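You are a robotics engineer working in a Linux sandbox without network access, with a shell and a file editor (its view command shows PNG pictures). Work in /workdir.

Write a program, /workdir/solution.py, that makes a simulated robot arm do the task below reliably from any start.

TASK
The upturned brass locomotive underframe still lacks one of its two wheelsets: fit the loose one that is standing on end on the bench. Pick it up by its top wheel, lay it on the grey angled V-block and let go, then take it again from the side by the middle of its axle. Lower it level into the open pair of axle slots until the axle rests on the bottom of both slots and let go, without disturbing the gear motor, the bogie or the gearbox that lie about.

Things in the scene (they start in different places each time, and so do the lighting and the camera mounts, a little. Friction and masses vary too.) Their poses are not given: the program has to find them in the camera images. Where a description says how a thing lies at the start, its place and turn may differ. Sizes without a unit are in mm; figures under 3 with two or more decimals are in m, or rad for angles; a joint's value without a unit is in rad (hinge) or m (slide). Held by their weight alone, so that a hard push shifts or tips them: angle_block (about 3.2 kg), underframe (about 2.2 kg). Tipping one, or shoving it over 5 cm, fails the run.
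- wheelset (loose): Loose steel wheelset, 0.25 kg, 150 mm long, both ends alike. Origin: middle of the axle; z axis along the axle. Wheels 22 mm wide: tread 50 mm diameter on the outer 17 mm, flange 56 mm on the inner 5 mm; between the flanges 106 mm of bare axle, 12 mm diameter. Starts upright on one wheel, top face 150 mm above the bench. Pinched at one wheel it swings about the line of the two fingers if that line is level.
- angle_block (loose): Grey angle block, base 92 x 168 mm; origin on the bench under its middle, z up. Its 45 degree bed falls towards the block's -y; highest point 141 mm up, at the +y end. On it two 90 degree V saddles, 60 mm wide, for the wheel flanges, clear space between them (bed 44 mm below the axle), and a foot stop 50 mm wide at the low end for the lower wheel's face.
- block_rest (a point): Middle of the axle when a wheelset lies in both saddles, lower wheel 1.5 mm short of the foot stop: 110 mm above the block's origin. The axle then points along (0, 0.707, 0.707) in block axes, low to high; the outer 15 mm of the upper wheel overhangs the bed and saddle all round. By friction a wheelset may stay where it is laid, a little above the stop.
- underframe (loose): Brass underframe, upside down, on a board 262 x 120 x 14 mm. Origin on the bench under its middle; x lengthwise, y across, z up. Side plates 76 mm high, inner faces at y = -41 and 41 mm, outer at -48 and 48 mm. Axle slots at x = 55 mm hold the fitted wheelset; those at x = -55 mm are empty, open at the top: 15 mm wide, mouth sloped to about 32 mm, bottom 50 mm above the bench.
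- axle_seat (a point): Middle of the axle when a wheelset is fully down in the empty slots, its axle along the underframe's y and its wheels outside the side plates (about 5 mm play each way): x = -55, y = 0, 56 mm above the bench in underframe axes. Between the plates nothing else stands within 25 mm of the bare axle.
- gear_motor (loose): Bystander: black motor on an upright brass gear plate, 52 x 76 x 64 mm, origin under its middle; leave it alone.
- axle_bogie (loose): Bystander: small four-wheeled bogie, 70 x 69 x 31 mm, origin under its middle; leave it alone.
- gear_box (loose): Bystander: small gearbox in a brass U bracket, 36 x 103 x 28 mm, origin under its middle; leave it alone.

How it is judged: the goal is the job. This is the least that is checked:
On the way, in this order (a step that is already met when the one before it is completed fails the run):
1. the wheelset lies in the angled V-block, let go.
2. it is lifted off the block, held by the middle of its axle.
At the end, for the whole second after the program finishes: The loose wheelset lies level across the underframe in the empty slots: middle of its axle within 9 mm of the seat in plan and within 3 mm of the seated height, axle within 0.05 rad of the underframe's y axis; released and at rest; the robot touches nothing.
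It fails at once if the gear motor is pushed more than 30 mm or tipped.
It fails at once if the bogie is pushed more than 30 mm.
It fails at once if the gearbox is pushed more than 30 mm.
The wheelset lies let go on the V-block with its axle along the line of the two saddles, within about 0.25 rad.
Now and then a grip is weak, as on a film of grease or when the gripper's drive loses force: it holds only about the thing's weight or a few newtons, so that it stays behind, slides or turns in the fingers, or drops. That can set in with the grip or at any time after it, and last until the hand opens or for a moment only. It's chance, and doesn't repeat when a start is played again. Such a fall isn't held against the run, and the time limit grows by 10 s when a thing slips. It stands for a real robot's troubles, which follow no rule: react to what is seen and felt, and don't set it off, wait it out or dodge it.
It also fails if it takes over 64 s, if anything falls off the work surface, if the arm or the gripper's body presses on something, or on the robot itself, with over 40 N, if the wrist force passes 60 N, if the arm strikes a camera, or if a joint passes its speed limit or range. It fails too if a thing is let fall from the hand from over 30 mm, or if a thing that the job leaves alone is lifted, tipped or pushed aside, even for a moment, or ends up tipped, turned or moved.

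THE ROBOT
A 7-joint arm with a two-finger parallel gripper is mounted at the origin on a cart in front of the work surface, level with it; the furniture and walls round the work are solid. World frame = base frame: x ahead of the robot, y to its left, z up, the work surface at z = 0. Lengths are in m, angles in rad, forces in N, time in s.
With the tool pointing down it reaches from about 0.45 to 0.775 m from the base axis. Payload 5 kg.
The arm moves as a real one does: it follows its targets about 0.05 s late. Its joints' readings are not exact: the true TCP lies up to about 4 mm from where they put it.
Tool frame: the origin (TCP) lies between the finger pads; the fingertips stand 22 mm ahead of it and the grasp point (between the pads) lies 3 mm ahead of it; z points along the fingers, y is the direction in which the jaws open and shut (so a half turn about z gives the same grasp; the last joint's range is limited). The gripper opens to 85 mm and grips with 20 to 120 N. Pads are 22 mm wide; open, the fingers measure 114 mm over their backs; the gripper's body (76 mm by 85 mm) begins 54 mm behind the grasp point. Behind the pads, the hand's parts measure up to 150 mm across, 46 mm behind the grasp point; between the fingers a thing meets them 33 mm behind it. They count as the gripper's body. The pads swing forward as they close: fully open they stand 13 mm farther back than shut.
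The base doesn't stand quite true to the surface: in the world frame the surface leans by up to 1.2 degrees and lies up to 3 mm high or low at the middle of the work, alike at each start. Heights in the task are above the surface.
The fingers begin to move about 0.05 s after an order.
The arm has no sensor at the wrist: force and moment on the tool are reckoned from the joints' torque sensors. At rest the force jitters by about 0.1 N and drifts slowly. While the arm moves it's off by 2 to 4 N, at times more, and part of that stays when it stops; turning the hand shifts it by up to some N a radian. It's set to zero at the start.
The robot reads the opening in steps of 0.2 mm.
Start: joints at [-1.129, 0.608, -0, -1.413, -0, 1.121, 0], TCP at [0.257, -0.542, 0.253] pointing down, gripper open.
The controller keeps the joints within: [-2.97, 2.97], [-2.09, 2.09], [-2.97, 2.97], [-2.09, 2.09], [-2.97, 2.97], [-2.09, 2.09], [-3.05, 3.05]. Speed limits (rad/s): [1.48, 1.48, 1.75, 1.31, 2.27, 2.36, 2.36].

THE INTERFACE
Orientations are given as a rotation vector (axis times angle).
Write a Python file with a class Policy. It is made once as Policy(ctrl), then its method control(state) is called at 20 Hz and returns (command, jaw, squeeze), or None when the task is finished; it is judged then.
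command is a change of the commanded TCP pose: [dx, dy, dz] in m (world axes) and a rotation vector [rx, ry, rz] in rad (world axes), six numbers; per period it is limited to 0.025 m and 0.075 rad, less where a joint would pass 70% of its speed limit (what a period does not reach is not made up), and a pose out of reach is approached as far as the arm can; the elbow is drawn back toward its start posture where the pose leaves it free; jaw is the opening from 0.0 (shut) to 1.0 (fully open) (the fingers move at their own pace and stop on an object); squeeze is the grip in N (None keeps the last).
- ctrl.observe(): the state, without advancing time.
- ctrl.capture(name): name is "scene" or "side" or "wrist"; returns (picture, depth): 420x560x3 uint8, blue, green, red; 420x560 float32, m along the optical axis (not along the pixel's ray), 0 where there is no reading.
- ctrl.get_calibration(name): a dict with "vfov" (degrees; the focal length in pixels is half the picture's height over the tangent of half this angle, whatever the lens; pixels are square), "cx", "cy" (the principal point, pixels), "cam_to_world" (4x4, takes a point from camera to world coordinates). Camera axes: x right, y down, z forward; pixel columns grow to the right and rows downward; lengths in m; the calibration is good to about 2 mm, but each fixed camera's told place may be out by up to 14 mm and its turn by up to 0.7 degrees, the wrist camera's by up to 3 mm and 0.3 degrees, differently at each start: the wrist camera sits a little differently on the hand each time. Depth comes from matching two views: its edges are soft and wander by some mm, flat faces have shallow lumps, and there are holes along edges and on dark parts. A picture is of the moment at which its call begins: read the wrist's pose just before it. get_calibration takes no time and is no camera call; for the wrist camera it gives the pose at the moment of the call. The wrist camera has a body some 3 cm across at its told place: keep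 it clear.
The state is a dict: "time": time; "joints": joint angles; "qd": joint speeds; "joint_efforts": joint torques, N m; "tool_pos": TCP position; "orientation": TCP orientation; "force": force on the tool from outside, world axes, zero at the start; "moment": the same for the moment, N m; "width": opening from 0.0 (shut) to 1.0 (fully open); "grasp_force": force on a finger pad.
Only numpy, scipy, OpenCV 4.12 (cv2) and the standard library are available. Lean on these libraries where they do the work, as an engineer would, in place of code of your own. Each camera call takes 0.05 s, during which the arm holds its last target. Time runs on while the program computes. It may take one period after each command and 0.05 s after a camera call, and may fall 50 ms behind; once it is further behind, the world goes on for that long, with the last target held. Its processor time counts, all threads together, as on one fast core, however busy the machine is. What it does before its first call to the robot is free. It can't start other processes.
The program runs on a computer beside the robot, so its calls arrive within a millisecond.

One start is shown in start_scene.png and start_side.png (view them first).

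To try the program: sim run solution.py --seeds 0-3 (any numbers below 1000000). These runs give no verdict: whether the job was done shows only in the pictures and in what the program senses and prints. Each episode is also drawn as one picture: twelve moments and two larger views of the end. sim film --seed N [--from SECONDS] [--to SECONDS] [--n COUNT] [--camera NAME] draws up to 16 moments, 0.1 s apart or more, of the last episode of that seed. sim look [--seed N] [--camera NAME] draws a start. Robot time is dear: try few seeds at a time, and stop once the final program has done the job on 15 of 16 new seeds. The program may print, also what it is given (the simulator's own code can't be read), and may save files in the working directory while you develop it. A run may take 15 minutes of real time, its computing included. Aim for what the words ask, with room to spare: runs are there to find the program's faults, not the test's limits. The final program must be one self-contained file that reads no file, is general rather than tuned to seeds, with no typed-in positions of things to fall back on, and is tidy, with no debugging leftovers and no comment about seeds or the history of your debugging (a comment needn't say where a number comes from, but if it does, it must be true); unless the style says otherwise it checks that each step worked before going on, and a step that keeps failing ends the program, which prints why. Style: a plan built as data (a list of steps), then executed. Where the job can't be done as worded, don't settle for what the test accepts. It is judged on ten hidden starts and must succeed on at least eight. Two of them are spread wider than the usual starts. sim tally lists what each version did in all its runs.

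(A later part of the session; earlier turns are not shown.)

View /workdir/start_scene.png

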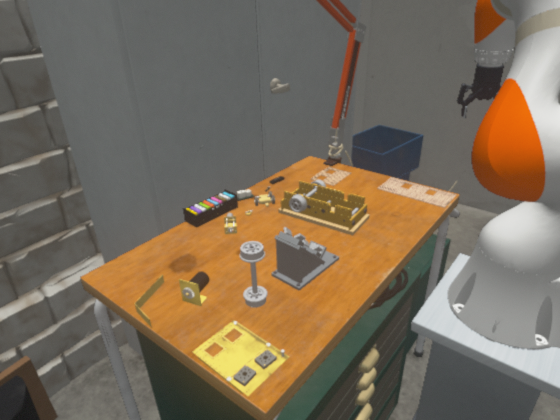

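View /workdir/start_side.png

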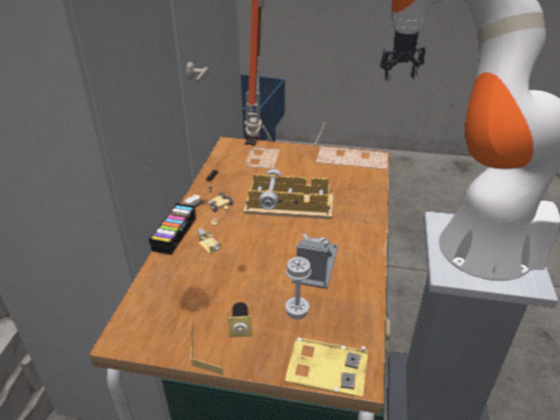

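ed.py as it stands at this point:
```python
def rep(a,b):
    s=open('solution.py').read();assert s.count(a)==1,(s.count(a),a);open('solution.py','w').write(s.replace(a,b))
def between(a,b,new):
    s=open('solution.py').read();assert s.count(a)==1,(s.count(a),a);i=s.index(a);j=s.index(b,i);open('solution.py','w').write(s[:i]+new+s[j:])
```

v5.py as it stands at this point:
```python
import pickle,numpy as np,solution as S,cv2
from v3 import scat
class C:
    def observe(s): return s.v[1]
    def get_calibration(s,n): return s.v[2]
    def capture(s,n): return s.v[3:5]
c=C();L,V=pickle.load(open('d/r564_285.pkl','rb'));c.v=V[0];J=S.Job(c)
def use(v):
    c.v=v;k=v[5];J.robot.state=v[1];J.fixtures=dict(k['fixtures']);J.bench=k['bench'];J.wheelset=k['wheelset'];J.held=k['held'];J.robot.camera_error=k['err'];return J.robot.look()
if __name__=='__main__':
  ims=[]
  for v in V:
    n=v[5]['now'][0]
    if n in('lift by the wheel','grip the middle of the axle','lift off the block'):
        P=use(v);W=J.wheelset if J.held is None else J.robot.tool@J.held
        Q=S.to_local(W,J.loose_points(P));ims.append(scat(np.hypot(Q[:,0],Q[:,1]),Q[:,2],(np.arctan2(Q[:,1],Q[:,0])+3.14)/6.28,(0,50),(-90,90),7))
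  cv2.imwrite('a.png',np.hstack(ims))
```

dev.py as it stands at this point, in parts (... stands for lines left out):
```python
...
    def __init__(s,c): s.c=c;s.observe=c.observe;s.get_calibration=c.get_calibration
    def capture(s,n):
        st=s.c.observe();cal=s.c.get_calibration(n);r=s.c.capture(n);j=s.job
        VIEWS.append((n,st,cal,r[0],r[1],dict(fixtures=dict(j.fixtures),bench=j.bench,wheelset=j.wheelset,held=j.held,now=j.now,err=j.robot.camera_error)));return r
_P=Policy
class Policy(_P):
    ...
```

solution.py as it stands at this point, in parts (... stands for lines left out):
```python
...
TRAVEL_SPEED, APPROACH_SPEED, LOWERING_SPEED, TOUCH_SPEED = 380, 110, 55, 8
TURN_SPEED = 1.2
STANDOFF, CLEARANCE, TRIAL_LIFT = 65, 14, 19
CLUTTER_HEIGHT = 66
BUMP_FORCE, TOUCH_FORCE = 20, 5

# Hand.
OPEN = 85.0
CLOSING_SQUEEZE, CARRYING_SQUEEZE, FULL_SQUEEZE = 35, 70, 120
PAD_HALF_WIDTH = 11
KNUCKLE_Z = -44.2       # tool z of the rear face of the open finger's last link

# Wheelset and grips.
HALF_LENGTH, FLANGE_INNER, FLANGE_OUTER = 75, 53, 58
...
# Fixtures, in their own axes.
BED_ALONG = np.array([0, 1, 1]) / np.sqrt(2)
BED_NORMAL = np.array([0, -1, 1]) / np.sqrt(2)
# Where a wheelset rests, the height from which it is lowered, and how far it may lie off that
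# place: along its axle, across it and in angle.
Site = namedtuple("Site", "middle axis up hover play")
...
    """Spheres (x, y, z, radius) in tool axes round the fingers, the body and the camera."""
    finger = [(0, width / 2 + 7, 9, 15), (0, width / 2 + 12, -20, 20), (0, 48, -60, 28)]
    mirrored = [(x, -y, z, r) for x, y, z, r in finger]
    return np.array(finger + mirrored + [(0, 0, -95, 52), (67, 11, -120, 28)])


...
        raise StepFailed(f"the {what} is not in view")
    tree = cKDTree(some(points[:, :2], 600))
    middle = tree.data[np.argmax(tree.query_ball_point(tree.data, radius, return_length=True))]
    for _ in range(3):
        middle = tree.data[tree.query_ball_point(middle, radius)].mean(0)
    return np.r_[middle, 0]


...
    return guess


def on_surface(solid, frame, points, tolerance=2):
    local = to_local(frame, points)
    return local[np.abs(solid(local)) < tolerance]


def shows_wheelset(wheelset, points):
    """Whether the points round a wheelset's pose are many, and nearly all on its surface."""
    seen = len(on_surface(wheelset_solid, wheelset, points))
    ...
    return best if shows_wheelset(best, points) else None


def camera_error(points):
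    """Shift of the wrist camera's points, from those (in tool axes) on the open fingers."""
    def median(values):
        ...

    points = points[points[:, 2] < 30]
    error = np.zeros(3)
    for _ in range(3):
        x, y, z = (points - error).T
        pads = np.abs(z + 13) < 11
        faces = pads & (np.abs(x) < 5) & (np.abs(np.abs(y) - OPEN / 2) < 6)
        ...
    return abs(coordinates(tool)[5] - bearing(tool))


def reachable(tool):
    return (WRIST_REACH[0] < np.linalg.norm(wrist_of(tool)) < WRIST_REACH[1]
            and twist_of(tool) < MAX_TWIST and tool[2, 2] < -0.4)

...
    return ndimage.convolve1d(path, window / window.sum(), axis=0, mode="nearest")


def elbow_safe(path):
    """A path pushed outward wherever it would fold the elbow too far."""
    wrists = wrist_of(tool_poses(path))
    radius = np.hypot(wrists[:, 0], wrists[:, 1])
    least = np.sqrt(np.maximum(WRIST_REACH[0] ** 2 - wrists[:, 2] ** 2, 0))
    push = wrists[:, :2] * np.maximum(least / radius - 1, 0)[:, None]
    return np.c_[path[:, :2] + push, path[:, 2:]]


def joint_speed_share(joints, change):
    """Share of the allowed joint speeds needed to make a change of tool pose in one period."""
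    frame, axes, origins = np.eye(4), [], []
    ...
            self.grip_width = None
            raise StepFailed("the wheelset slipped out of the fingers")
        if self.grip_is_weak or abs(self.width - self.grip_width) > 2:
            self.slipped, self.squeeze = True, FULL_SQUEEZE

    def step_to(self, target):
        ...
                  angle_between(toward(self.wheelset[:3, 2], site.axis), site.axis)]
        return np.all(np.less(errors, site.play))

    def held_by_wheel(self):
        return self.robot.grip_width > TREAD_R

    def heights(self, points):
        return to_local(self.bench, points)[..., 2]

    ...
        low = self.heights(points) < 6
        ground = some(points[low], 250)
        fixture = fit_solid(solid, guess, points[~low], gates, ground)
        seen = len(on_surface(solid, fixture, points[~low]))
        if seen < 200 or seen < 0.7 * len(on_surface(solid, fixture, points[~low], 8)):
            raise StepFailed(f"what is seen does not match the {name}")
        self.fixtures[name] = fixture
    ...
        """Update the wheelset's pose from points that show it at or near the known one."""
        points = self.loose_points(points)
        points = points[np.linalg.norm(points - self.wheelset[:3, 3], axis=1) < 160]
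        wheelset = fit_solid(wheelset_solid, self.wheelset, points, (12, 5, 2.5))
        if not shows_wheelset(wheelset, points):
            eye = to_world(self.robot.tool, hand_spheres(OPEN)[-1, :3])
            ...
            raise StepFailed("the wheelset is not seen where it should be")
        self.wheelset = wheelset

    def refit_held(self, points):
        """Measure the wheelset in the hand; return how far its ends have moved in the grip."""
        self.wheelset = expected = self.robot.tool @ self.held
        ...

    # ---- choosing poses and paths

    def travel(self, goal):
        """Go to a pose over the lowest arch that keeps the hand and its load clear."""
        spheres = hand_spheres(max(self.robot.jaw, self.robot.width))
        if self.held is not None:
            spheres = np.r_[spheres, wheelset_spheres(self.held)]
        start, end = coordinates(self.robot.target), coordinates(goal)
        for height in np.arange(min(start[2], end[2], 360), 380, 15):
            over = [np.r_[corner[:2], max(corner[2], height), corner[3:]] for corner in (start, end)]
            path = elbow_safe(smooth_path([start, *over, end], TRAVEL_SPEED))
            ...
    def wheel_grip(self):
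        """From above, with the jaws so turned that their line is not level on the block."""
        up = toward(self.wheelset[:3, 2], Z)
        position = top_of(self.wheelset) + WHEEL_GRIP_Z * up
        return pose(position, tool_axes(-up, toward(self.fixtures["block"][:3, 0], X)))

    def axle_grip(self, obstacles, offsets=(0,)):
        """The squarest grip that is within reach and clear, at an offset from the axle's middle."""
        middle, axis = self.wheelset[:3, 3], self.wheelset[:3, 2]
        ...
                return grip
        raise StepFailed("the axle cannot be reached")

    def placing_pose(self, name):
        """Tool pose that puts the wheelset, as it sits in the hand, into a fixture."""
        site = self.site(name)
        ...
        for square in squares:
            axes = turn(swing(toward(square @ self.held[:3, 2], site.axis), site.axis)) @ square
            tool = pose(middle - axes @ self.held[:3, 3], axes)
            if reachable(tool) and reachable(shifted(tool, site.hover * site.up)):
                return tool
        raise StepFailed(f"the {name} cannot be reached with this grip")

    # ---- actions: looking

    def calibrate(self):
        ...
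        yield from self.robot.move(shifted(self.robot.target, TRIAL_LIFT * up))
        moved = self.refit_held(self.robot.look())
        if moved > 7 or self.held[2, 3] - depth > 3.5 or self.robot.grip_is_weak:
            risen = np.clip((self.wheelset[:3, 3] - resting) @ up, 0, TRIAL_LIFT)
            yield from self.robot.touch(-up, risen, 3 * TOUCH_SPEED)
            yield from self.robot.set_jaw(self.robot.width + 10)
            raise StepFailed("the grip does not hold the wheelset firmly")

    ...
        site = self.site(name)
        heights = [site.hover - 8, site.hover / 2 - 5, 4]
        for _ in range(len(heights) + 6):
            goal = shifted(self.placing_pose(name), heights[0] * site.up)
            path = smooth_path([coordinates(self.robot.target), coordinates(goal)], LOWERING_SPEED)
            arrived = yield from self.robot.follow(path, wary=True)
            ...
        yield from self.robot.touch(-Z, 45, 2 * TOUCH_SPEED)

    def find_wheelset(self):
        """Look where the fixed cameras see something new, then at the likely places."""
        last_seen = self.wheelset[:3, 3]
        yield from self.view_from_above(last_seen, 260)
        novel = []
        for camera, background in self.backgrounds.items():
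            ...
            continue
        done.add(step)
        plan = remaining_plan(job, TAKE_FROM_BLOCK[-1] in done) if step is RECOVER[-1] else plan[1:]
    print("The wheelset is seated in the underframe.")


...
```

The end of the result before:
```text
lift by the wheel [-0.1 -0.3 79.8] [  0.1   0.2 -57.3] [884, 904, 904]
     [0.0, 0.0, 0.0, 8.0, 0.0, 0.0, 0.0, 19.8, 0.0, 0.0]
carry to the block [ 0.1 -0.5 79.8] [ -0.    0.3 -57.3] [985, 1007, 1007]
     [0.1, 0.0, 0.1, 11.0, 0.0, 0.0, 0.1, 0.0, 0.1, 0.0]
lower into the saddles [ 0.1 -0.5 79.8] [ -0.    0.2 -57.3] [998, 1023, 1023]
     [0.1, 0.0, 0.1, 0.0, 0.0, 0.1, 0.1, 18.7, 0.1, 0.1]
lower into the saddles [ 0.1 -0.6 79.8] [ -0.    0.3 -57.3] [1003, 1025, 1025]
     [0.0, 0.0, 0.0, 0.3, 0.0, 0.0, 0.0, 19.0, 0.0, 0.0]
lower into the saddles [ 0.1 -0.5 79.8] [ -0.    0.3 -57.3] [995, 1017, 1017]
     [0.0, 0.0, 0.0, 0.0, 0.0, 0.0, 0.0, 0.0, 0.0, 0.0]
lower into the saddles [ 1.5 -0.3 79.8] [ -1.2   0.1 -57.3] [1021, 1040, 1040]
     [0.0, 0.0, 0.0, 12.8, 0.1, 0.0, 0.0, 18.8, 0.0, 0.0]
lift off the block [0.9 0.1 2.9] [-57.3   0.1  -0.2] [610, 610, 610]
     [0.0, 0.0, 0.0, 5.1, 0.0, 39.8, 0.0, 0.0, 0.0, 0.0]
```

```bash
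cd /workdir; python3 - <<'E'
from ed import *
between('def shows_wheelset','def camera_error','''def wheelset_support(wheelset, points):
    """How many points lie on a wheelset, and their share of all in the cylinder round it."""
    local = to_local(wheelset, points)
    around = (np.hypot(local[:, 0], local[:, 1]) < FLANGE_R + 6) & (np.abs(local[:, 2]) < HALF_LENGTH + 6)
    seen = np.sum(np.abs(wheelset_solid(local[around])) < 1.5)
    return seen, seen / max(around.sum(), 1)


def wheelset_guesses(points, eye):
    """Likely poses of a wheelset seen from eye, from pairs of points a wheel's distance apart."""
    first, second = points[np.random.default_rng(0).integers(len(points), size=(2, 12000))]
    apart = np.abs(np.linalg.norm(first - second, axis=1) - 128) < 16
    if not apart.any():
        return []
    first, second = first[apart][:700], second[apart][:700]
    axis, middle = unit(first - second), (first + second) / 2
    side = unit(np.cross(axis, eye - middle))
    facing = np.cross(side, axis)
    guesses = [pose(m, r) for m, r in
               zip(middle - 0.85 * TREAD_R * facing, np.stack([facing, side, axis], -1))]
    return list(best_guesses(wheelset_solid, guesses, points, 5, 4))


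def locate_wheelset(expected, points, eye):
    """The wheelset's pose; it is searched for widely unless it is plainly where expected."""
    if len(points) >= 150:
        best = fit_solid(wheelset_solid, expected, points, (12, 5, 2.5))
        if displacement(expected, best) > 6 or wheelset_support(best, points)[1] < 0.94:
            slid = [expected @ pose(along * Z) for along in range(-48, 49, 4)]
            guesses = [best, *best_guesses(wheelset_solid, slid, points, 3), *wheelset_guesses(points, eye)]
            fits = [fit_solid(wheelset_solid, guess, points, (20, 8, 3)) for guess in guesses]
            best = max([best] + fits, key=lambda fit: wheelset_support(fit, points))
        seen, share = wheelset_support(best, points)
        if seen >= 150 and share > 0.75:
            return best
    raise StepFailed("the wheelset is not seen where it should be")


''')
between('        wheelset = fit_solid(wheelset_solid, self.wheelset','    def refit_held','''        self.wheelset = locate_wheelset(self.wheelset, points, to_world(self.robot.tool, CAMERA))

''')
rep('(67, 11, -120, 28)','(*CAMERA, 28)')
rep('PAD_HALF_WIDTH = 11\n','PAD_HALF_WIDTH = 11\nCAMERA = np.array([67, 11, -120])   # in tool axes\n')
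between('def on_surface','def wheelset_support','')
rep('''        seen = len(on_surface(solid, fixture, points[~low]))
        if seen < 200 or seen < 0.7 * len(on_surface(solid, fixture, points[~low], 8)):''','''        misfit = np.abs(solid(to_local(fixture, points[~low])))
        if np.sum(misfit < 2) < max(200, 0.7 * np.sum(misfit < 8)):''')
E
python3 - <<'E'
from v5 import *
import time
np.set_printoptions(precision=1,suppress=True)
for v in V:
    if v[0]=='wrist' and v[5]['held'] is not None:
        P=use(v);J.refit_held(P);Q=J.loose_points(P);print(v[5]['now'][0],S.wheelset_support(J.wheelset,Q))
        H=J.held;res=[];t=time.process_time()
        for d,r in [((0,0,-8),0),((10,0,0),0),((-10,0,0),0),((22,0,0),0),((-22,0,0),0),((40,0,0),0),((-40,0,0),0),((0,0,0),.3),((0,0,0),-.3),((30,0,0),.8)]:
            J.held=S.pose(d,S.turn(r*S.Y))@H
            try: J.refit_held(P);res.append(round(float(S.displacement(H,J.held)),1))
            except S.StepFailed: res.append('X')
        print('    ',res,(time.process_time()-t)/10)
E
python3 dev.py; cat >> devrun.py <<'E'
_co=Job.close_on
def _bad(self,grip,d):
    self.n=getattr(self,'n',0)+1
    if self.n==1:   # shallow wheel grip
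        yield from _co(self,grip@pose(-6*Z),d); self.held=np.linalg.inv(grip)@self.wheelset
    elif self.n in(3,4):   # off-centre axle grips: first unknown to the program, then known
        yield from _co(self,grip@pose((-34 if self.fixtures['frame'][0,3]*1000%2<1 else 30)*X),d)
        if self.n==3: self.held=np.linalg.inv(grip)@self.wheelset
    else: yield from _co(self,grip,d)
Job.close_on=_bad
E
sed -i 's/        yield from _co(self,grip@pose((-34\(.*\)\*X),d)/        g=grip@pose((-34\1*X); yield from self.robot.move(backed_off(g)); yield from _co(self,g,d)/' devrun.py
sim run devrun.py --seeds 14-15
```

```text
lift by the wheel (np.int64(904), np.float64(1.0))
     [0.0, 0.0, 0.0, 0.0, 0.0, 0.0, 0.0, 0.0, 0.0, 0.0] 0.17507723939999997
carry to the block (np.int64(1004), np.float64(0.997020854021847))
     [0.1, 0.0, 0.1, 0.1, 0.0, 0.1, 0.0, 0.3, 0.1, 0.4] 0.18312344660000007
lower into the saddles (np.int64(1022), np.float64(0.9990224828934506))
     [0.1, 0.0, 0.1, 0.0, 0.0, 0.4, 0.0, 0.0, 0.1, 0.1] 0.17447543699999998
lower into the saddles (np.int64(1023), np.float64(0.9980487804878049))
     [0.0, 0.0, 0.0, 0.3, 0.0, 0.0, 0.0, 0.0, 0.0, 0.0] 0.17666768919999995
lower into the saddles (np.int64(1014), np.float64(0.9970501474926253))
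     [0.0, 0.0, 0.0, 0.0, 0.0, 0.0, 0.0, 0.0, 0.0, 0.0] 0.18158906960000004
lower into the saddles (np.int64(1039), np.float64(0.9980787704130644))
     [0.0, 0.0, 0.0, 0.1, 0.1, 0.3, 0.0, 0.1, 0.0, 0.0] 0.18195464470000006
lift off the block (np.int64(610), np.float64(1.0))
     [0.0, 0.0, 0.0, 0.0, 0.0, 0.0, 0.0, 0.0, 0.0, 0.0] 0.17800009149999987
seed 14: stopped at 51.63 s: the program stopped with an error, or used up its computing time (51.63 s, 0.88 s of it while the program computed)
  peaks (forces smoothed over 0.04 s; joint_speed as a share of its limit): {'wrist_N': 16.82, 'joint_speed': 0.51}
  printed:
    Traceback (most recent call last):
      File "/workdir/devrun.py", line 1062, in control
        pickle.dump((LOG,VIEWS),open(f,'wb'))
        ~~~~~~~~~~~^^^^^^^^^^^^^^^^^^^^^^^^^^
    OSError: [Errno 27] File too large
    0.1-2.0 measure the underframe: [ 516.1 -220.4   -0. ] -9
    2.0-3.4 measure the block: [493.1  53.4  -2. ] -6
    3.4-4.5 measure the standing wheelset: at [550.5 193.3  71.9] [  1.    0.4 100. ]
    4.5-6.0 grip the top wheel: held [-0.   0.  80.5] [ -0.   -0.  -57.3] w47.9 g35
    6.0-7.6 lift by the wheel: held [ 0.2  0.  87.3] [ -0.1  -0.1 -57.3] w56.4 g0
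    Could not lift by the wheel: the grip does not hold the wheelset firmly.
    8.7-10.3 find the wheelset again: at [549.4 193.6  71.6] [  1.9   0.1 100. ]
    10.3-11.2 measure the standing wheelset: at [550.4 192.8  71.7] [  1.1   0.4 100. ]
    11.2-12.9 grip the top wheel: held [-0.1  0.1 80.8] [  0.   -0.  -57.3] w48.3 g35
    12.9-13.4 lift by the wheel: held [-0.   0.  81.1] [ -0.2   0.  -57.3] w47.1 g72
    13.4-15.3 carry to the block: held [-0.1 -0.  81.1] [ -0.1   0.1 -57.3] w47.1 g72
    15.3-17.8 lower into the saddles: held [-0.   0.1 81.1] [ -0.1   0.  -57.3] w47.1 g73 | rel [0.9 0.  0.1] deg [-0.1 -0.1]
    18.7-21.4 check the wheelset on the block: | rel [-1.4 -0.  -0.2] deg [-0. -0.]
    21.4-23.4 grip the middle of the axle: held [ 0. -0.  3.] [-57.3  -0.   -0. ] w10.7 g34
    23.4-25.0 lift off the block: held [34.5  0.   3.2] [-57.3  -0.2  -0.4] w21.1 g0
    Could not lift off the block: the grip does not hold the wheelset firmly.
    26.4-29.3 find the wheelset again: at [494.4  53.1 106.7] [ 8.4 70.5 70.5]
    29.3-31.7 check the wheelset on the block: | rel [-1.4  0.1 -0.2] deg [-0.1  0. ]
    31.7-33.8 grip the middle of the axle: held [34.  -0.2  3. ] [-57.3   0.    0. ] w10.7 g34
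    33.8-34.2 lift off the block: held [34.5  0.1  3.2] [-57.3  -0.1  -0.4] w9.7 g68
    34.2-34.2 carry to the underframe: held [34.5  0.1  3.2] [-57.3  -0.1  -0.4] w9.7 g68
    Could not carry to the underframe: the axle is no longer held squarely by its middle.
    38.9-41.8 find the wheelset again: at [494.5  53.1 106.7] [ 8.3 70.5 70.4]
    41.8-44.2 check the wheelset on the block: | rel [-1.4  0.  -0.2] deg [ 0. -0.]
    44.2-45.6 grip the middle of the axle: held [-0.  0.  3.] [-57.3  -0.    0. ] w10.7 g34
    45.6-46.1 lift off the block: held [0.1 0.1 2.8] [-57.3   0.1  -0.1] w9.7 g68
    46.1-47.5 carry to the underframe: held [0.2 0.2 2.8] [-57.3   0.1  -0.1] w9.7 g68
    47.5-50.3 lower into the slots: held [0.  0.2 2.7] [-57.3   0.   -0.3] w9.7 g70 | rel [ 0.1  0.  -0. ] deg [0.  0.2]
    51.5-51.6 check the seated wheelset: | rel [ 0.4 -0.3 -0.2] deg [0.1 0.1]
    The wheelset is seated in the underframe.
    d/r555_200.pkl qmax [1.13, 0.87, 0.38, 1.86, 0.89, 1.52, 1.28] q6min 0.60
seed 15: stopped at 47.00 s: the program stopped with an error, or used up its computing time (47.0 s, 0.7 s of it while the program computed)
  peaks (forces smoothed over 0.04 s; joint_speed as a share of its limit): {'wrist_N': 15.25, 'joint_speed': 0.57}
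  printed:
    Traceback (most recent call last):
      File "/workdir/devrun.py", line 1062, in control
        pickle.dump((LOG,VIEWS),open(f,'wb'))
        ~~~~~~~~~~~^^^^^^^^^^^^^^^^^^^^^^^^^^
    OSError: [Errno 27] File too large
    0.1-2.2 measure the underframe: [ 592.  -168.7   -0.7] -3
    2.2-3.6 measure the block: [447.9  18.6  -1.3] -10
    3.6-4.9 measure the standing wheelset: at [540.3 242.5  71.6] [  1.6   0.7 100. ]
    4.9-6.6 grip the top wheel: held [ 0.   0.  80.5] [  0.   -0.  -57.3] w47.9 g35
    6.6-8.2 lift by the wheel: held [ 0.4 -0.3 87.2] [  0.1   0.2 -57.3] w56.4 g0
    Could not lift by the wheel: the grip does not hold the wheelset firmly.
    9.3-11.1 find the wheelset again: at [539.8 242.   71.4] [  1.7   0.9 100. ]
    11.1-11.9 measure the standing wheelset: at [540.1 242.4  71.5] [  1.6   0.7 100. ]
    11.9-13.8 grip the top wheel: held [-0.1  0.2 80.7] [  0.   -0.  -57.3] w48.3 g35
    13.8-14.2 lift by the wheel: held [ 0.3 -0.4 81.1] [  0.1   0.3 -57.3] w47.1 g72
    14.2-16.2 carry to the block: held [ 0.3 -0.5 81. ] [  0.1   0.2 -57.3] w47.1 g72
    16.2-18.7 lower into the saddles: held [ 0.4 -0.3 81. ] [  0.    0.2 -57.3] w47.1 g73 | rel [ 0.9  0.1 -0.1] deg [-0.1 -0.1]
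    19.6-22.3 check the wheelset on the block: | rel [-1.5  0.2 -0.2] deg [-0.  0.]
    22.3-24.3 grip the middle of the axle: held [0. 0. 3.] [-57.3  -0.   -0. ] w10.7 g34
    24.3-25.4 lift off the block: held [-29.6   0.    2.8] [-57.3  -0.    0.2] w19.7 g0
    Could not lift off the block: the grip does not hold the wheelset firmly.
    26.8-29.6 find the wheelset again: at [446.4   3.6 102.6] [15.4 78.2 60.5]
    29.6-34.0 grip the fallen wheelset's axle: held [-30.   0.   3.] [-57.3   0.   -0. ] w10.7 g34
    34.0-34.5 lift the fallen wheelset: held [-29.6  -0.    2.9] [-57.3  -0.1   0.3] w9.7 g68
    34.5-35.2 carry to the block: held [-29.6  -0.1   2.8] [-57.3  -0.1   0.2] w9.7 g68
    35.2-37.6 lower into the saddles: held [-29.5   0.2   2.7] [-57.3   0.1   0.1] w9.7 g69 | rel [ 0.7 -0.5 -0. ] deg [-0.2  0.2]
    38.9-39.5 check the wheelset on the block: | rel [-1.5  0.1 -0.2] deg [0. 0.]
    39.5-40.9 grip the middle of the axle: held [-0.  0.  3.] [-57.3  -0.    0. ] w10.7 g34
    40.9-41.4 lift off the block: held [0.5 0.  2.9] [-57.3  -0.   -0.1] w9.7 g68
    41.4-42.9 carry to the underframe: held [0.4 0.  3. ] [-57.3  -0.   -0.1] w9.7 g68
    42.9-45.6 lower into the slots: held [0.6 0.1 2.9] [-57.3   0.   -0.2] w9.7 g69 | rel [-0.3 -0.2 -0.1] deg [-0.1  0.1]
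    46.9-47.0 check the seated wheelset: | rel [ 0.6 -0.2 -0.2] deg [0. 0.]
    The wheelset is seated in the underframe.
    d/r532_246.pkl qmax [1.13, 0.83, 0.31, 1.99, 1.01, 1.5, 1.32] q6min 0.70
seed 14 drawn, picture: /workdir/pics/film_26_14.png
seed 15 drawn, picture: /workdir/pics/film_26_15.png
2 run
```

```bash
cd /workdir; rm d/r555_200.pkl d/r532_246.pkl; python3 - <<'E'
from ed import *
between('def elbow_safe','def joint_speed_share','''def elbow_safe(path):
    """A path pushed outward or inward wherever it would fold or stretch the elbow too far."""
    wrists = wrist_of(tool_poses(path))
    radius = np.hypot(wrists[:, 0], wrists[:, 1])
    least, most = (np.sqrt(np.maximum(reach ** 2 - wrists[:, 2] ** 2, 0)) for reach in WRIST_REACH)
    push = wrists[:, :2] * (np.clip(radius, least, most) / radius - 1)[:, None]
    return np.c_[path[:, :2] + push, path[:, 2:]]


''')
between('    def held_by_wheel','    def heights','')
rep('''    def travel(self, goal):
        """Go to a pose over the lowest arch that keeps the hand and its load clear."""''','''    def travel(self, goal, rise=None):
        """Go to a pose over the lowest arch (of a least rise) that keeps hand and load clear."""''')
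rep('        for height in np.arange(min(start[2], end[2], 360), 380, 15):','''        lowest = min(start[2], end[2]) if rise is None else start[2] + rise
        for height in np.arange(min(lowest, HIGHEST_ARCH), HIGHEST_ARCH + 15, 15):''')
rep('CLUTTER_HEIGHT = 66\n','CLUTTER_HEIGHT, HIGHEST_ARCH, CARRY_RISE = 66, 360, 45\n')
between('        position = top_of(self.wheelset) + WHEEL_GRIP_Z','    def axle_grip','''        square = tool_axes(-up, toward(self.fixtures["block"][:3, 0], X))
        for lean in (0, 0.06, -0.06, 0.12, -0.12, 0.18, -0.18):
            grip = backed_off(pose(top_of(self.wheelset), square @ turn(lean * Y)),
                              WHEEL_GRIP_Z + PAD_HALF_WIDTH * abs(lean) / 2)
            if reachable(grip):
                with suppress(StepFailed):
                    self.placing_pose("block", np.linalg.inv(grip) @ self.wheelset)
                    return grip
        raise StepFailed("no grip on the top wheel reaches both it and the block")

''')
between('    def placing_pose','    # ---- actions: looking','''    def placing_pose(self, name, held):
        """Tool pose that puts a wheelset with the given pose in the hand into a fixture."""
        site, centre, axis = self.site(name), held[:3, 3], held[:3, 2]
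        if name == "frame" and (abs(centre[0]) > 15 or abs(axis[2]) > 0.35):
            raise StepFailed("the axle is no longer held squarely by its middle")
        if centre[2] > FLANGE_OUTER:    # held by a wheel
            squares = [tool_axes(-site.axis, toward(self.fixtures[name][:3, 0], X))]
        else:
            first = -site.axis if name == "block" else toward(site.axis, self.robot.tool[:3, 0])
            squares = [turn(roll * site.axis) @ tool_axes(-site.up, x)
                       for roll in (0, 0.08, -0.08, 0.16, -0.16, 0.24, -0.24) for x in (first, -first)]
        middle = site.middle + (STOP_MARGIN if name == "block" else 0) * site.axis
        for square in squares:
            axes = turn(swing(toward(square @ axis, site.axis), site.axis)) @ square
            tool = pose(middle - axes @ centre, axes)
            if reachable(tool) and reachable(shifted(tool, site.hover * site.up)):
                return tool
        raise StepFailed(f"the {name} cannot be reached with this grip")

''')
rep('# Where a wheelset rests','STOP_MARGIN = 1         # extra gap left to the block\'s foot stop\n# Where a wheelset rests')
rep('''        for _ in range(3):
            site = self.site(name)
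            yield from self.travel(shifted(self.placing_pose(name), site.hover * site.up))''','''        for rise in (CARRY_RISE, None, None):
            site, goal = self.site(name), self.placing_pose(name, self.held)
            yield from self.travel(shifted(goal, site.hover * site.up), rise)''')
rep('shifted(self.placing_pose(name), heights','shifted(self.placing_pose(name, self.held), heights')
rep('''            risen = np.clip((self.wheelset[:3, 3] - resting) @ up, 0, TRIAL_LIFT)
            yield from self.robot.touch(-up, risen, 3 * TOUCH_SPEED)
''','''            offset = self.wheelset[:3, 3] - resting
            yield from self.robot.move(shifted(self.robot.target, (offset @ up) * up - offset))
            yield from self.robot.touch(-up, np.clip(offset @ up, 0, TRIAL_LIFT), 3 * TOUCH_SPEED)
''')
rep('''        """Look where the fixed cameras see something new, then at the likely places."""
        last_seen = self.wheelset[:3, 3]
''','''        """Look where it was left, where the fixed cameras see something new, and at the fixtures."""
        expected, last_seen = self.wheelset, self.wheelset[:3, 3]
        yield from self.robot.set_jaw(OPEN)
        with suppress(StepFailed):
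            self.refit_wheelset(self.robot.look())
            if displacement(expected, self.wheelset) < 2 * TRIAL_LIFT:
                return
''')
rep('''            self.slipped, self.squeeze''','''            if self.squeeze < FULL_SQUEEZE:
                print("The grip is giving: squeezing harder.")
            self.slipped, self.squeeze''')
rep('''    print("The wheelset is seated in the underframe.")''','''    error = np.linalg.norm(job.wheelset[:3, 3] - job.site("frame").middle)
    print(f"The wheelset is fitted: its middle is seen {error:.1f} mm from the seat.")''')
# leave slack between the reach used for choosing a grip and that needed to finish with it
rep('''def reachable(tool):
    return (WRIST_REACH[0] < np.linalg.norm(wrist_of(tool)) < WRIST_REACH[1]''','''def reachable(tool, spare=0):
    return (WRIST_REACH[0] + spare < np.linalg.norm(wrist_of(tool)) < WRIST_REACH[1] - spare''')
rep('def placing_pose(self, name, held):','def placing_pose(self, name, held, spare=0):')
rep('if reachable(tool) and reachable(shifted(tool, site.hover * site.up)):','if reachable(tool, spare) and reachable(shifted(tool, site.hover * site.up), spare):')
rep('np.linalg.inv(grip) @ self.wheelset)\n                    return','np.linalg.inv(grip) @ self.wheelset, spare=10)\n                    return')
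E
sed -i "s/VIEWS.append((n,st,cal,r\[0\],r\[1\]/VIEWS.append((n,st,cal,None,r[1]/; s/pickle.dump((LOG,VIEWS)/pickle.dump((LOG,VIEWS[-40:])/" dev.py
awk 'length>108' solution.py; sed -n '/^class Robot/,$p' solution.py
```

```bash
cd /workdir; sim run solution.py --seeds 100-107
```

```text
class Robot:
    """Cameras and guarded motions. Motions are generators of one pose change per period."""

    def __init__(self, ctrl):
        self.ctrl = ctrl
        self.state = ctrl.observe()
        self.target = self.tool
        self.jaw, self.squeeze = OPEN, CLOSING_SQUEEZE
        self.grip_width = None  # opening when the grip was last checked; None with an empty hand
        self.slipped = False    # whether the grip has been felt to give since then
        self.camera_error = np.zeros(3)

    @property
    def tool(self):
        return pose(np.array(self.state["tool_pos"]) * 1000, turn(self.state["orientation"]))

    @property
    def width(self):
        return max(self.state["width"], 0) * OPEN

    @property
    def force(self):
        return np.array(self.state["force"])

    @property
    def grip_is_weak(self):
        return self.state["grasp_force"] < 0.8 * CLOSING_SQUEEZE

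    def points(self, camera):
        calibration = self.ctrl.get_calibration(camera)
        return depth_points(self.ctrl.capture(camera)[1], calibration)

    def look(self):
        """What the wrist camera sees of the work, without the hand."""
        local = to_local(self.tool, thinned(self.points("wrist")[::2], 2.5)) - self.camera_error
        points = to_world(self.tool, local[hand_solid(local, self.width) > 2.5])
        return points[points[:, 2] > -30]

    def feel_grip(self):
        """Fail if the load is gone; squeeze harder if the grip gives."""
        if self.grip_width is None:
            return
        if self.width < 0.5 * self.grip_width:
            self.grip_width = None
            raise StepFailed("the wheelset slipped out of the fingers")
        if self.grip_is_weak or abs(self.width - self.grip_width) > 2:
            if self.squeeze < FULL_SQUEEZE:
                print("The grip is giving: squeezing harder.")
            self.slipped, self.squeeze = True, FULL_SQUEEZE

    def step_to(self, target):
        change, self.target = pose_change(self.target, target), target
        yield change
        self.feel_grip()

    def wait(self, periods):
        for _ in range(periods):
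            yield from self.step_to(self.target)

    def follow(self, path, wary=False):
        """Run along a path within the joints' speeds; on a bump, back off and fail.

        A wary move stops when a grip that was firm gives. Return whether the end was reached.
        """
        wary = wary and not self.grip_is_weak
        rest, progress, trail = self.force, 0.0, [self.target]
        ticks = np.arange(len(path))

        def pose_at(tick):
            return tool_poses(np.array([[np.interp(tick, ticks, column) for column in path.T]]))[0]

        while progress < ticks[-1] and not (wary and self.slipped):
            wanted = pose_change(self.target, pose_at(progress + 1))
            progress += 1 / np.clip(joint_speed_share(self.state["joints"], wanted), 1, 5)
            trail.append(pose_at(progress))
            yield from self.step_to(trail[-1])
            if np.linalg.norm(self.force - rest) > BUMP_FORCE and self.force @ self.force > rest @ rest:
                for target in trail[-4:-8:-1]:
                    yield from self.step_to(target)
                yield from self.wait(4)
                self.target = self.tool
                raise StepFailed("the hand bumped into something")
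        yield from self.wait(2)
        return progress >= ticks[-1]

    def move(self, goal, path=None):
        """Go to a pose in free space, straight unless a path is given."""
        for _ in range(3):
            if path is None:
                path = smooth_path([coordinates(self.target), coordinates(goal)], APPROACH_SPEED)
            yield from self.follow(path)
            error = pose_change(self.tool, goal)
            if np.linalg.norm(error[:3]) < 0.7 and np.linalg.norm(error[3:]) < 0.006:
                return
            yield from self.wait(2)
            self.target, path = self.tool, None
        raise StepFailed("the arm did not reach its goal")

    def touch(self, direction, distance, speed=TOUCH_SPEED):
        """Creep along a direction until something resists, or for the whole distance."""
        forces, stride = [self.force @ direction], speed * PERIOD
        for _ in range(int(distance / stride)):
            yield from self.step_to(shifted(self.target, stride * direction))
            forces.append(self.force @ direction)
            if np.median(forces) - forces[-1] > TOUCH_FORCE:
                yield from self.step_to(shifted(self.target, -stride * direction))
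                return

    def set_jaw(self, opening):
        """Move the fingers and wait until they have stopped."""
        self.jaw, self.squeeze, self.grip_width = opening, CLOSING_SQUEEZE, None
        yield from self.wait(2)
        for _ in range(20):
            before = self.width
            yield from self.wait(1)
            if abs(self.width - before) < 0.3:
                break


# ---------------------------------------------------------------- the job

class Job:
    """What is known of the scene, and the actions of which the plan is made."""

    def __init__(self, ctrl):
        self.solids = {"block": Tabulated(block_solid, (-120, -160, -9), (120, 160, 215)),
                       "frame": Tabulated(frame_solid, (-201, -150, -9), (201, 150, 160))}
        self.robot = Robot(ctrl)
        self.bench = np.eye(4)
        self.fixtures = {}
        self.backgrounds = {}
        self.wheelset = None    # last known pose in the world
        self.held = None        # pose in the tool frame while it is gripped
        self.free_spot = None

    # ---- knowledge

    def site(self, name):
        """Where a wheelset belongs in a fixture, in world axes."""
        site, fixture = SITES[name], self.fixtures[name]
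        return site._replace(middle=to_world(fixture, site.middle),
                             axis=fixture[:3, :3] @ site.axis, up=fixture[:3, :3] @ site.up)

    def lies_in(self, name):
        site = self.site(name)
        offset = self.wheelset[:3, 3] - site.middle
        errors = [abs(offset @ site.axis), np.linalg.norm(np.cross(offset, site.axis)),
                  angle_between(toward(self.wheelset[:3, 2], site.axis), site.axis)]
        return np.all(np.less(errors, site.play))

    def heights(self, points):
        return to_local(self.bench, points)[..., 2]

    def fixture_distance(self, points):
        return np.minimum.reduce([self.solids[name](to_local(fixture, points))
                                  for name, fixture in self.fixtures.items()])

    def loose_points(self, points, margin=3):
        points = points[self.heights(points) > 6]
        return points[self.fixture_distance(points) > margin]

    def refit_fixture(self, name, points, gates):
        solid, guess = self.solids[name], self.fixtures[name]
        points = points[np.linalg.norm(points - guess[:3, 3], axis=1) < 220]
        low = self.heights(points) < 6
        ground = some(points[low], 250)
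        fixture = fit_solid(solid, guess, points[~low], gates, ground)
        misfit = np.abs(solid(to_local(fixture, points[~low])))
        if np.sum(misfit < 2) < max(200, 0.7 * np.sum(misfit < 8)):
            raise StepFailed(f"what is seen does not match the {name}")
        self.fixtures[name] = fixture

    def without_wheelset(self, points):
        return points[wheelset_solid(to_local(self.wheelset, points)) > 5]

    def refit_wheelset(self, points):
        """Update the wheelset's pose from points that show it at or near the known one."""
        points = self.loose_points(points)
        points = points[np.linalg.norm(points - self.wheelset[:3, 3], axis=1) < 160]
        self.wheelset = locate_wheelset(self.wheelset, points, to_world(self.robot.tool, CAMERA))

    def refit_held(self, points):
        """Measure the wheelset in the hand; return how far its ends have moved in the grip."""
        self.wheelset = expected = self.robot.tool @ self.held
        self.refit_wheelset(points)
        self.held = np.linalg.inv(self.robot.tool) @ self.wheelset
        self.robot.grip_width, self.robot.slipped = self.robot.width, False
        return displacement(expected, self.wheelset)

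    # ---- choosing poses and paths

    def travel(self, goal, rise=None):
        """Go to a pose over the lowest arch (of a least rise) that keeps hand and load clear."""
        spheres = hand_spheres(max(self.robot.jaw, self.robot.width))
        if self.held is not None:
            spheres = np.r_[spheres, wheelset_spheres(self.held)]
        start, end = coordinates(self.robot.target), coordinates(goal)
        lowest = min(start[2], end[2]) if rise is None else start[2] + rise
        for height in np.arange(min(lowest, HIGHEST_ARCH), HIGHEST_ARCH + 15, 15):
            over = [np.r_[corner[:2], max(corner[2], height), corner[3:]] for corner in (start, end)]
            path = elbow_safe(smooth_path([start, *over, end], TRAVEL_SPEED))
            centres = np.array([to_world(tool, spheres[:, :3]) for tool in tool_poses(path)])
            distances = [self.fixture_distance(centres)]
            if self.held is None:
                distances.append(wheelset_solid(to_local(self.wheelset, centres)))
            gaps = (np.array(distances) - spheres[:, 3]).min(2)
            gone, to_go = (plan_distance(centres, centres[i]) for i in (0, -1))
            needed = np.minimum(gaps[:, :1] + gone.max(1) / 3, gaps[:, -1:] + to_go.max(1) / 3) - 2
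            low = self.heights(centres) - spheres[:, 3] < CLUTTER_HEIGHT + CLEARANCE
            if (np.all(gaps >= np.minimum(needed, CLEARANCE))
                    and not np.any(low & (np.minimum(gone, to_go) > CLEARANCE))):
                break
        yield from self.robot.move(goal, path)

    def view_from_above(self, point, height):
        """Bring the wrist camera over a point, with the TCP at a height; return what it sees."""
        outward = unit(point * [1, 1, 0])
        radius = np.clip(point @ outward, 450, 730)
        yield from self.travel(pose(radius * outward + height * Z, tool_axes(-Z, outward)))
        return self.robot.look()

    def wheel_grip(self):
        """From above, with the jaws so turned that their line is not level on the block."""
        up = toward(self.wheelset[:3, 2], Z)
        square = tool_axes(-up, toward(self.fixtures["block"][:3, 0], X))
        for lean in (0, 0.06, -0.06, 0.12, -0.12, 0.18, -0.18):
            grip = backed_off(pose(top_of(self.wheelset), square @ turn(lean * Y)),
                              WHEEL_GRIP_Z + PAD_HALF_WIDTH * abs(lean) / 2)
            if reachable(grip):
                with suppress(StepFailed):
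                    self.placing_pose("block", np.linalg.inv(grip) @ self.wheelset, spare=10)
                    return grip
        raise StepFailed("no grip on the top wheel reaches both it and the block")

    def axle_grip(self, obstacles, offsets=(0,)):
        """The squarest grip that is within reach and clear, at an offset from the axle's middle."""
        middle, axis = self.wheelset[:3, 3], self.wheelset[:3, 2]
        axis = toward(axis, -Z if abs(axis[2]) > 0.3 else middle + np.cross(middle, Z) / 2)
        square = tool_axes(unit(axis * axis[2] - Z), axis)
        obstacles = thinned(obstacles[np.linalg.norm(obstacles - middle, axis=1) < 150], 4)
        options = sorted(product((0, np.pi), np.radians([0, 12, -12, 24, -24, 36, -36, 48, -48]),
                                 np.radians([0, 6, -6, 12, -12, 18, -18])),
                         key=lambda option: np.abs(option) @ (0.1, 1, 1))
        for offset, (flip, roll, lean) in product(offsets, options):
            axes = square @ turn(roll * X) @ turn(lean * Y) @ turn(flip * Z)
            grip = pose(middle + offset * axis - AXLE_GRIP_Z * axes[:, 2], axes)
            if (reachable(grip) and reachable(backed_off(grip))
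                    and np.sum(hand_solid(to_local(grip, obstacles), AXLE_JAW) < 2) < 3):
                return grip
        raise StepFailed("the axle cannot be reached")

    def placing_pose(self, name, held, spare=0):
        """Tool pose that puts a wheelset with the given pose in the hand into a fixture."""
        site, centre, axis = self.site(name), held[:3, 3], held[:3, 2]
        if name == "frame" and (abs(centre[0]) > 15 or abs(axis[2]) > 0.35):
            raise StepFailed("the axle is no longer held squarely by its middle")
        if centre[2] > FLANGE_OUTER:    # held by a wheel
            squares = [tool_axes(-site.axis, toward(self.fixtures[name][:3, 0], X))]
        else:
            first = -site.axis if name == "block" else toward(site.axis, self.robot.tool[:3, 0])
            squares = [turn(roll * site.axis) @ tool_axes(-site.up, x)
                       for roll in (0, 0.08, -0.08, 0.16, -0.16, 0.24, -0.24) for x in (first, -first)]
        middle = site.middle + (STOP_MARGIN if name == "block" else 0) * site.axis
        for square in squares:
            axes = turn(swing(toward(square @ axis, site.axis), site.axis)) @ square
            tool = pose(middle - axes @ centre, axes)
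            if reachable(tool, spare) and reachable(shifted(tool, site.hover * site.up), spare):
                return tool
        raise StepFailed(f"the {name} cannot be reached with this grip")

    # ---- actions: looking

    def calibrate(self):
        yield from self.robot.wait(1)
        self.robot.camera_error = camera_error(to_local(self.robot.tool, self.robot.points("wrist")))

    def fixed_view(self, camera):
        """What a fixed camera sees of the work, with z as height above the bench."""
        points = within_reach(self.robot.points(camera))
        points = to_local(fit_bench(points), points)
        return thinned(points[slab(points[:, 2], -5, 180) < 0], 4)

    def rough_fixture(self, name, points, noise):
        """A fixture's pose on the bench, searched over all headings, from points in bench axes."""
        solid, top = self.solids[name], TOPS[name]
        middle = densest(points[slab(points[:, 2], top.low, top.high) < 0], top.radius, name)
        near = points[plan_distance(points, middle) < 150]
        raised, ground = near[near[:, 2] > 18], near[near[:, 2] < 4]
        guesses = [guess @ pose(-top.middle)
                   for guess in guesses_round(pose(middle), 24, 12, np.arange(20) * np.pi / 10)]
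        for spacing, yaw, count in ((5, 0.14, 4), (2, 0.04, 2)):
            best = best_guesses(solid, guesses, raised, noise + spacing, count, ground)
            guesses = [finer for guess in best
                       for finer in guesses_round(guess, spacing, spacing, np.linspace(-yaw, yaw, 5))]
        return best_guesses(solid, guesses, raised, noise, 1, ground)[0]

    def survey(self):
        """Rough poses of the three things, told apart by their heights."""
        yield from self.robot.wait(1)
        views = {camera: self.fixed_view(camera) for camera in ("scene", "side")}
        points = np.vstack(list(views.values()))
        self.free_spot = densest(points[np.abs(points[:, 2] - 152) < 8], 30, "wheelset")
        self.wheelset = pose(self.free_spot + HALF_LENGTH * Z)
        self.backgrounds = {camera: view[plan_distance(view, self.free_spot) > 45]
                            for camera, view in views.items()}
        points = np.vstack(list(self.backgrounds.values()))
        for name, solid in self.solids.items():
            self.fixtures[name] = self.rough_fixture(name, points, 6)
            points = points[solid(to_local(self.fixtures[name], points)) > 20]

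    def inspect_fixture(self, name, height):
        points = yield from self.view_from_above(self.fixtures[name][:3, 3], height)
        self.bench = fit_bench(points)
        distance = self.solids[name](to_local(self.fixtures[name], points))
        own = ((distance < 40) & (distance <= self.fixture_distance(points))
               & (plan_distance(points, self.free_spot) > 50))
        local = to_local(self.bench, points)
        self.fixtures[name] = self.bench @ self.rough_fixture(name, local[own | (local[:, 2] < 4)], 3)
        self.refit_fixture(name, points, (8, 4, 2.5))

    def inspect_standing(self):
        """Measure the top wheel; a wheelset that is nearly upright stands flat on the bench."""
        top = top_of(self.wheelset)
        points = yield from self.view_from_above(top, top[2] + 55)
        self.bench = fit_bench(points)
        upright = pose(-HALF_LENGTH * self.bench[:3, 2], self.bench[:3, :3])
        if abs(self.wheelset[2, 2]) > 0.995:
            face = points[(plan_distance(points, top) < 70) & (np.abs(points[:, 2] - top[2]) < 14)]
            self.wheelset = shifted(upright, densest(face, 32, "top wheel") + np.median(face[:, 2]) * Z)
        self.refit_wheelset(points)
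        if abs(self.wheelset[2, 2]) > 0.995:
            self.wheelset = shifted(upright, top_of(self.wheelset))

    def inspect_on_block(self):
        yield from self.travel(backed_off(self.axle_grip(NO_POINTS)))
        points = self.robot.look()
        self.refit_fixture("block", self.without_wheelset(points), (8, 4, 2.5))
        self.refit_wheelset(points)
        if not self.lies_in("block"):
            raise StepFailed("the wheelset does not lie in both saddles")

    def inspect_seated(self):
        yield from self.robot.wait(1)
        points = self.robot.look()
        self.refit_fixture("frame", self.without_wheelset(points), (5, 2.5))
        self.refit_wheelset(points)
        if not self.lies_in("frame"):
            raise StepFailed("the axle is not down in both slots")

    # ---- actions: handling

    def close_on(self, grip, diameter):
        yield from self.robot.move(grip)
        yield from self.robot.set_jaw(0)
        if not diameter - 5 < self.robot.width < diameter + 2:
            raise StepFailed(f"the fingers closed to {self.robot.width:.0f} mm, not {diameter} mm")
        self.robot.grip_width = self.robot.width
        self.held = np.linalg.inv(self.robot.tool) @ self.wheelset

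    def grip_wheel(self):
        grip = self.wheel_grip()
        yield from self.robot.move(backed_off(grip, 17))
        yield from self.close_on(grip, 2 * TREAD_R)

    def grip_axle(self, offsets=(0,)):
        """Line up over the axle until it is seen to lie still under the hand, then grip it."""
        obstacles = NO_POINTS
        for _ in range(4):
            points = self.robot.look()
            self.refit_wheelset(points)
            obstacles = np.r_[obstacles, self.without_wheelset(points)]
            grip = self.axle_grip(obstacles, offsets)
            error = pose_change(self.robot.tool, backed_off(grip))
            if np.linalg.norm(error[:3]) < 4 and np.linalg.norm(error[3:]) < 0.05:
                self.robot.jaw = AXLE_JAW
                yield from self.robot.wait(3)
                yield from self.close_on(grip, 2 * AXLE_R)
                return
            yield from self.travel(backed_off(grip))
        raise StepFailed("the wheelset does not lie still")

    def lift(self):
        """Raise the wheelset a little; if it does not keep its place in the hand, put it back."""
        up = self.site("block").up if self.lies_in("block") else Z
        resting, depth = self.wheelset[:3, 3], self.held[2, 3]
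        self.robot.squeeze = CARRYING_SQUEEZE
        yield from self.robot.move(shifted(self.robot.target, TRIAL_LIFT * up))
        moved = self.refit_held(self.robot.look())
        if moved > 7 or self.held[2, 3] - depth > 3.5 or self.robot.grip_is_weak:
            offset = self.wheelset[:3, 3] - resting
            yield from self.robot.move(shifted(self.robot.target, (offset @ up) * up - offset))
            yield from self.robot.touch(-up, np.clip(offset @ up, 0, TRIAL_LIFT), 3 * TOUCH_SPEED)
            yield from self.robot.set_jaw(self.robot.width + 10)
            raise StepFailed("the grip does not hold the wheelset firmly")

    def carry(self, name):
        """Hold the wheelset over a fixture, lined up from one picture that shows them both."""
        for rise in (CARRY_RISE, None, None):
            site, goal = self.site(name), self.placing_pose(name, self.held)
            yield from self.travel(shifted(goal, site.hover * site.up), rise)
            points = self.robot.look()
            moved = self.refit_held(points)
            self.refit_fixture(name, self.without_wheelset(points), (6, 2.5))
            if moved < 8:
                return
        raise StepFailed("the wheelset keeps shifting in the fingers")

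    def lower(self, name):
        """Go down in stages, watching the grip, until the wheelset is felt and seen to rest."""
        site = self.site(name)
        heights = [site.hover - 8, site.hover / 2 - 5, 4]
        for _ in range(len(heights) + 6):
            goal = shifted(self.placing_pose(name, self.held), heights[0] * site.up)
            path = smooth_path([coordinates(self.robot.target), coordinates(goal)], LOWERING_SPEED)
            arrived = yield from self.robot.follow(path, wary=True)
            if self.refit_held(self.robot.look()) < 3 and arrived:
                heights.pop(0)
            if not heights or self.lies_in(name):
                break
        else:
            raise StepFailed("the wheelset keeps shifting in the fingers")
        yield from self.robot.touch(-site.up, 8)
        self.refit_held(self.robot.look())
        if not self.lies_in(name):
            raise StepFailed(f"the wheelset has not come to rest in the {name}")

    def release(self):
        """Open the fingers and draw the hand straight back."""
        by_wheel = self.robot.width > AXLE_JAW + 5
        opening = max(WHEEL_JAW if by_wheel else AXLE_JAW, self.robot.width)
        if self.held is not None:
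            self.wheelset, self.held = self.robot.tool @ self.held, None
        yield from self.robot.set_jaw(opening)
        if self.robot.width < opening - 4:
            raise StepFailed("the fingers did not open")
        yield from self.robot.move(backed_off(self.robot.target, 27 if by_wheel else STANDOFF))
        self.robot.jaw = OPEN

    # ---- actions: recovery

    def free_hand(self):
        """Put down what is still held, on the block or else on the bench, and let go."""
        with suppress(StepFailed):
            yield from self.robot.wait(6)
            if self.robot.grip_width is not None:
                self.refit_held(self.robot.look())
                yield from self.carry("block")
                yield from self.lower("block")
        if self.robot.grip_width is not None and not self.lies_in("block"):
            yield from self.lower_to_bench()
        yield from self.release()

    def lower_to_bench(self):
        tool = self.robot.tool
        axis = toward(tool[:3, :3] @ self.held[:3, 2], Z)
        upright = abs(self.held[2, 2]) > 0.7
        axes = turn(swing(axis, Z if upright else axis * [1, 1, 0])) @ tool[:3, :3]
        middle = to_world(self.bench, self.free_spot + (HALF_LENGTH if upright else FLANGE_R) * Z)
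        yield from self.travel(pose(middle - axes @ self.held[:3, 3] + 40 * Z, axes))
        yield from self.robot.touch(-Z, 45, 2 * TOUCH_SPEED)

    def find_wheelset(self):
        """Look where it was left, where the fixed cameras see something new, and at the fixtures."""
        expected, last_seen = self.wheelset, self.wheelset[:3, 3]
        yield from self.robot.set_jaw(OPEN)
        with suppress(StepFailed):
            self.refit_wheelset(self.robot.look())
            if displacement(expected, self.wheelset) < 2 * TRIAL_LIFT:
                return
        yield from self.view_from_above(last_seen, 260)
        novel = []
        for camera, background in self.backgrounds.items():
            view = self.fixed_view(camera)
            view = view[view[:, 2] > 16]
            novel.append(view[cKDTree(background).query(view, distance_upper_bound=10)[0] > 9])
        novel = np.vstack(novel)
        spots = [densest(novel, 85, "wheelset")] if len(novel) > 40 else []
        for spot in spots + [last_seen] + [self.site(name).middle for name in SITES]:
            points = yield from self.view_from_above(spot, 260)
            self.bench = fit_bench(points)
            for name in SITES:
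                if plan_distance(self.site(name).middle, spot) < 130:
                    with suppress(StepFailed):
                        self.refit_fixture(name, points, (6, 2.5))
            self.wheelset = pose(spot * [1, 1, 0] + HALF_LENGTH * Z)
            with suppress(StepFailed):
                self.refit_wheelset(points)
                return
        raise StepFailed("the wheelset is nowhere to be seen")


# ---------------------------------------------------------------- the plan

Step = namedtuple("Step", "name action arguments", defaults=[()])

LOOK_ROUND = [
    Step("calibrate the wrist camera on the fingers", Job.calibrate),
    Step("survey the bench", Job.survey),
    Step("measure the underframe", Job.inspect_fixture, ("frame", 240)),
    Step("measure the block", Job.inspect_fixture, ("block", 225)),
]
TAKE_BY_WHEEL = [
    Step("measure the standing wheelset", Job.inspect_standing),
    Step("grip the top wheel", Job.grip_wheel),
    Step("lift by the wheel", Job.lift),
]
TAKE_FALLEN = [
    Step("grip the fallen wheelset's axle", Job.grip_axle, ((0, 14, -14, 28, -28),)),
    Step("lift the fallen wheelset", Job.lift),
]
LAY_ON_BLOCK = [
    Step("carry to the block", Job.carry, ("block",)),
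    Step("lower into the saddles", Job.lower, ("block",)),
    Step("let go on the block", Job.release),
]
TAKE_FROM_BLOCK = [
    Step("check the wheelset on the block", Job.inspect_on_block),
    Step("grip the middle of the axle", Job.grip_axle),
    Step("lift off the block", Job.lift),
]
FIT_IN_FRAME = [
    Step("carry to the underframe", Job.carry, ("frame",)),
    Step("lower into the slots", Job.lower, ("frame",)),
    Step("let go in the slots", Job.release),
    Step("check the seated wheelset", Job.inspect_seated),
]
RECOVER = [
    Step("free the hand", Job.free_hand),
    Step("find the wheelset again", Job.find_wheelset),
]
PLAN = LOOK_ROUND + TAKE_BY_WHEEL + LAY_ON_BLOCK + TAKE_FROM_BLOCK + FIT_IN_FRAME


def remaining_plan(job, regripped):
    """The steps still to do, given where the wheelset has been found."""
    if regripped and job.lies_in("frame"):
        return []
    if job.lies_in("block"):
        return TAKE_FROM_BLOCK + FIT_IN_FRAME
    take = TAKE_BY_WHEEL if abs(job.wheelset[2, 2]) > 0.85 else TAKE_FALLEN
    return take + LAY_ON_BLOCK + TAKE_FROM_BLOCK + FIT_IN_FRAME


def execute(job, plan):
    """Run the steps in turn, yielding one pose change per period."""
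    failures, done = Counter(), set()
    while plan:
        step = plan[0]
        try:
            yield from step.action(job, *step.arguments)
        except StepFailed as reason:
            failures[step] += 1
            print(f"Could not {step.name}: {reason}.")
            if failures[step] >= MAX_FAILURES:
                print(f"Giving up: that step has failed {MAX_FAILURES} times.")
                return
            if step not in LOOK_ROUND + RECOVER:
                plan = RECOVER
            continue
        done.add(step)
        plan = remaining_plan(job, TAKE_FROM_BLOCK[-1] in done) if step is RECOVER[-1] else plan[1:]
    error = np.linalg.norm(job.wheelset[:3, 3] - job.site("frame").middle)
    print(f"The wheelset is fitted: its middle is seen {error:.1f} mm from the seat.")


class Policy:
    def __init__(self, ctrl):
        cv2.setNumThreads(1)
        self.job = Job(ctrl)
        self.changes = execute(self.job, PLAN)

    def control(self, state):
        robot = self.job.robot
        robot.state = state
        change = next(self.changes, None)
        if change is None:
            return None
        return np.r_[change[:3] / 1000, change[3:]], robot.jaw / OPEN, robot.squeeze
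```

```text
seed 100: ran (23.36 s, 0.31 s of it while the program computed)
  peaks (forces smoothed over 0.04 s; joint_speed as a share of its limit): {'wrist_N': 16.63, 'joint_speed': 0.5}
  printed:
    The wheelset is fitted: its middle is seen 0.4 mm from the seat.
seed 101: ran (24.56 s, 0.31 s of it while the program computed)
  peaks (forces smoothed over 0.04 s; joint_speed as a share of its limit): {'wrist_N': 11.35, 'joint_speed': 0.6}
  printed:
    The wheelset is fitted: its middle is seen 0.6 mm from the seat.
seed 102: ran (24.3 s, 0.3 s of it while the program computed)
  peaks (forces smoothed over 0.04 s; joint_speed as a share of its limit): {'wrist_N': 16.12, 'joint_speed': 0.5}
  printed:
    The wheelset is fitted: its middle is seen 0.5 mm from the seat.
seed 103: ran (24.27 s, 0.32 s of it while the program computed)
  peaks (forces smoothed over 0.04 s; joint_speed as a share of its limit): {'wrist_N': 19.51, 'joint_speed': 0.63}
  printed:
    The wheelset is fitted: its middle is seen 0.5 mm from the seat.
seed 104: ran (24.29 s, 0.29 s of it while the program computed)
  peaks (forces smoothed over 0.04 s; joint_speed as a share of its limit): {'wrist_N': 11.8, 'joint_speed': 0.65}
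  printed:
    The grip is giving: squeezing harder.
    The wheelset is fitted: its middle is seen 0.7 mm from the seat.
seed 105: ran (24.4 s, 0.35 s of it while the program computed)
  peaks (forces smoothed over 0.04 s; joint_speed as a share of its limit): {'wrist_N': 15.76, 'joint_speed': 0.5}
  printed:
    The wheelset is fitted: its middle is seen 0.8 mm from the seat.
seed 106: ran (24.77 s, 0.33 s of it while the program computed)
  peaks (forces smoothed over 0.04 s; joint_speed as a share of its limit): {'wrist_N': 10.65, 'joint_speed': 0.66}
  printed:
    The wheelset is fitted: its middle is seen 0.3 mm from the seat.
seed 107: ran (23.37 s, 0.27 s of it while the program computed)
  peaks (forces smoothed over 0.04 s; joint_speed as a share of its limit): {'wrist_N': 13.81, 'joint_speed': 0.49}
  printed:
    The wheelset is fitted: its middle is seen 0.5 mm from the seat.
seed 100 drawn, picture: /workdir/pics/film_34_100.png
seed 101 drawn, picture: /workdir/pics/film_34_101.png
seed 102 drawn, picture: /workdir/pics/film_34_102.png
seed 103 drawn, picture: /workdir/pics/film_34_103.png
seed 104 drawn, picture: /workdir/pics/film_34_104.png
seed 105 drawn, picture: /workdir/pics/film_34_105.png
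seed 106 drawn, picture: /workdir/pics/film_34_106.png
seed 107 drawn, picture: /workdir/pics/film_34_107.png
8 run
```

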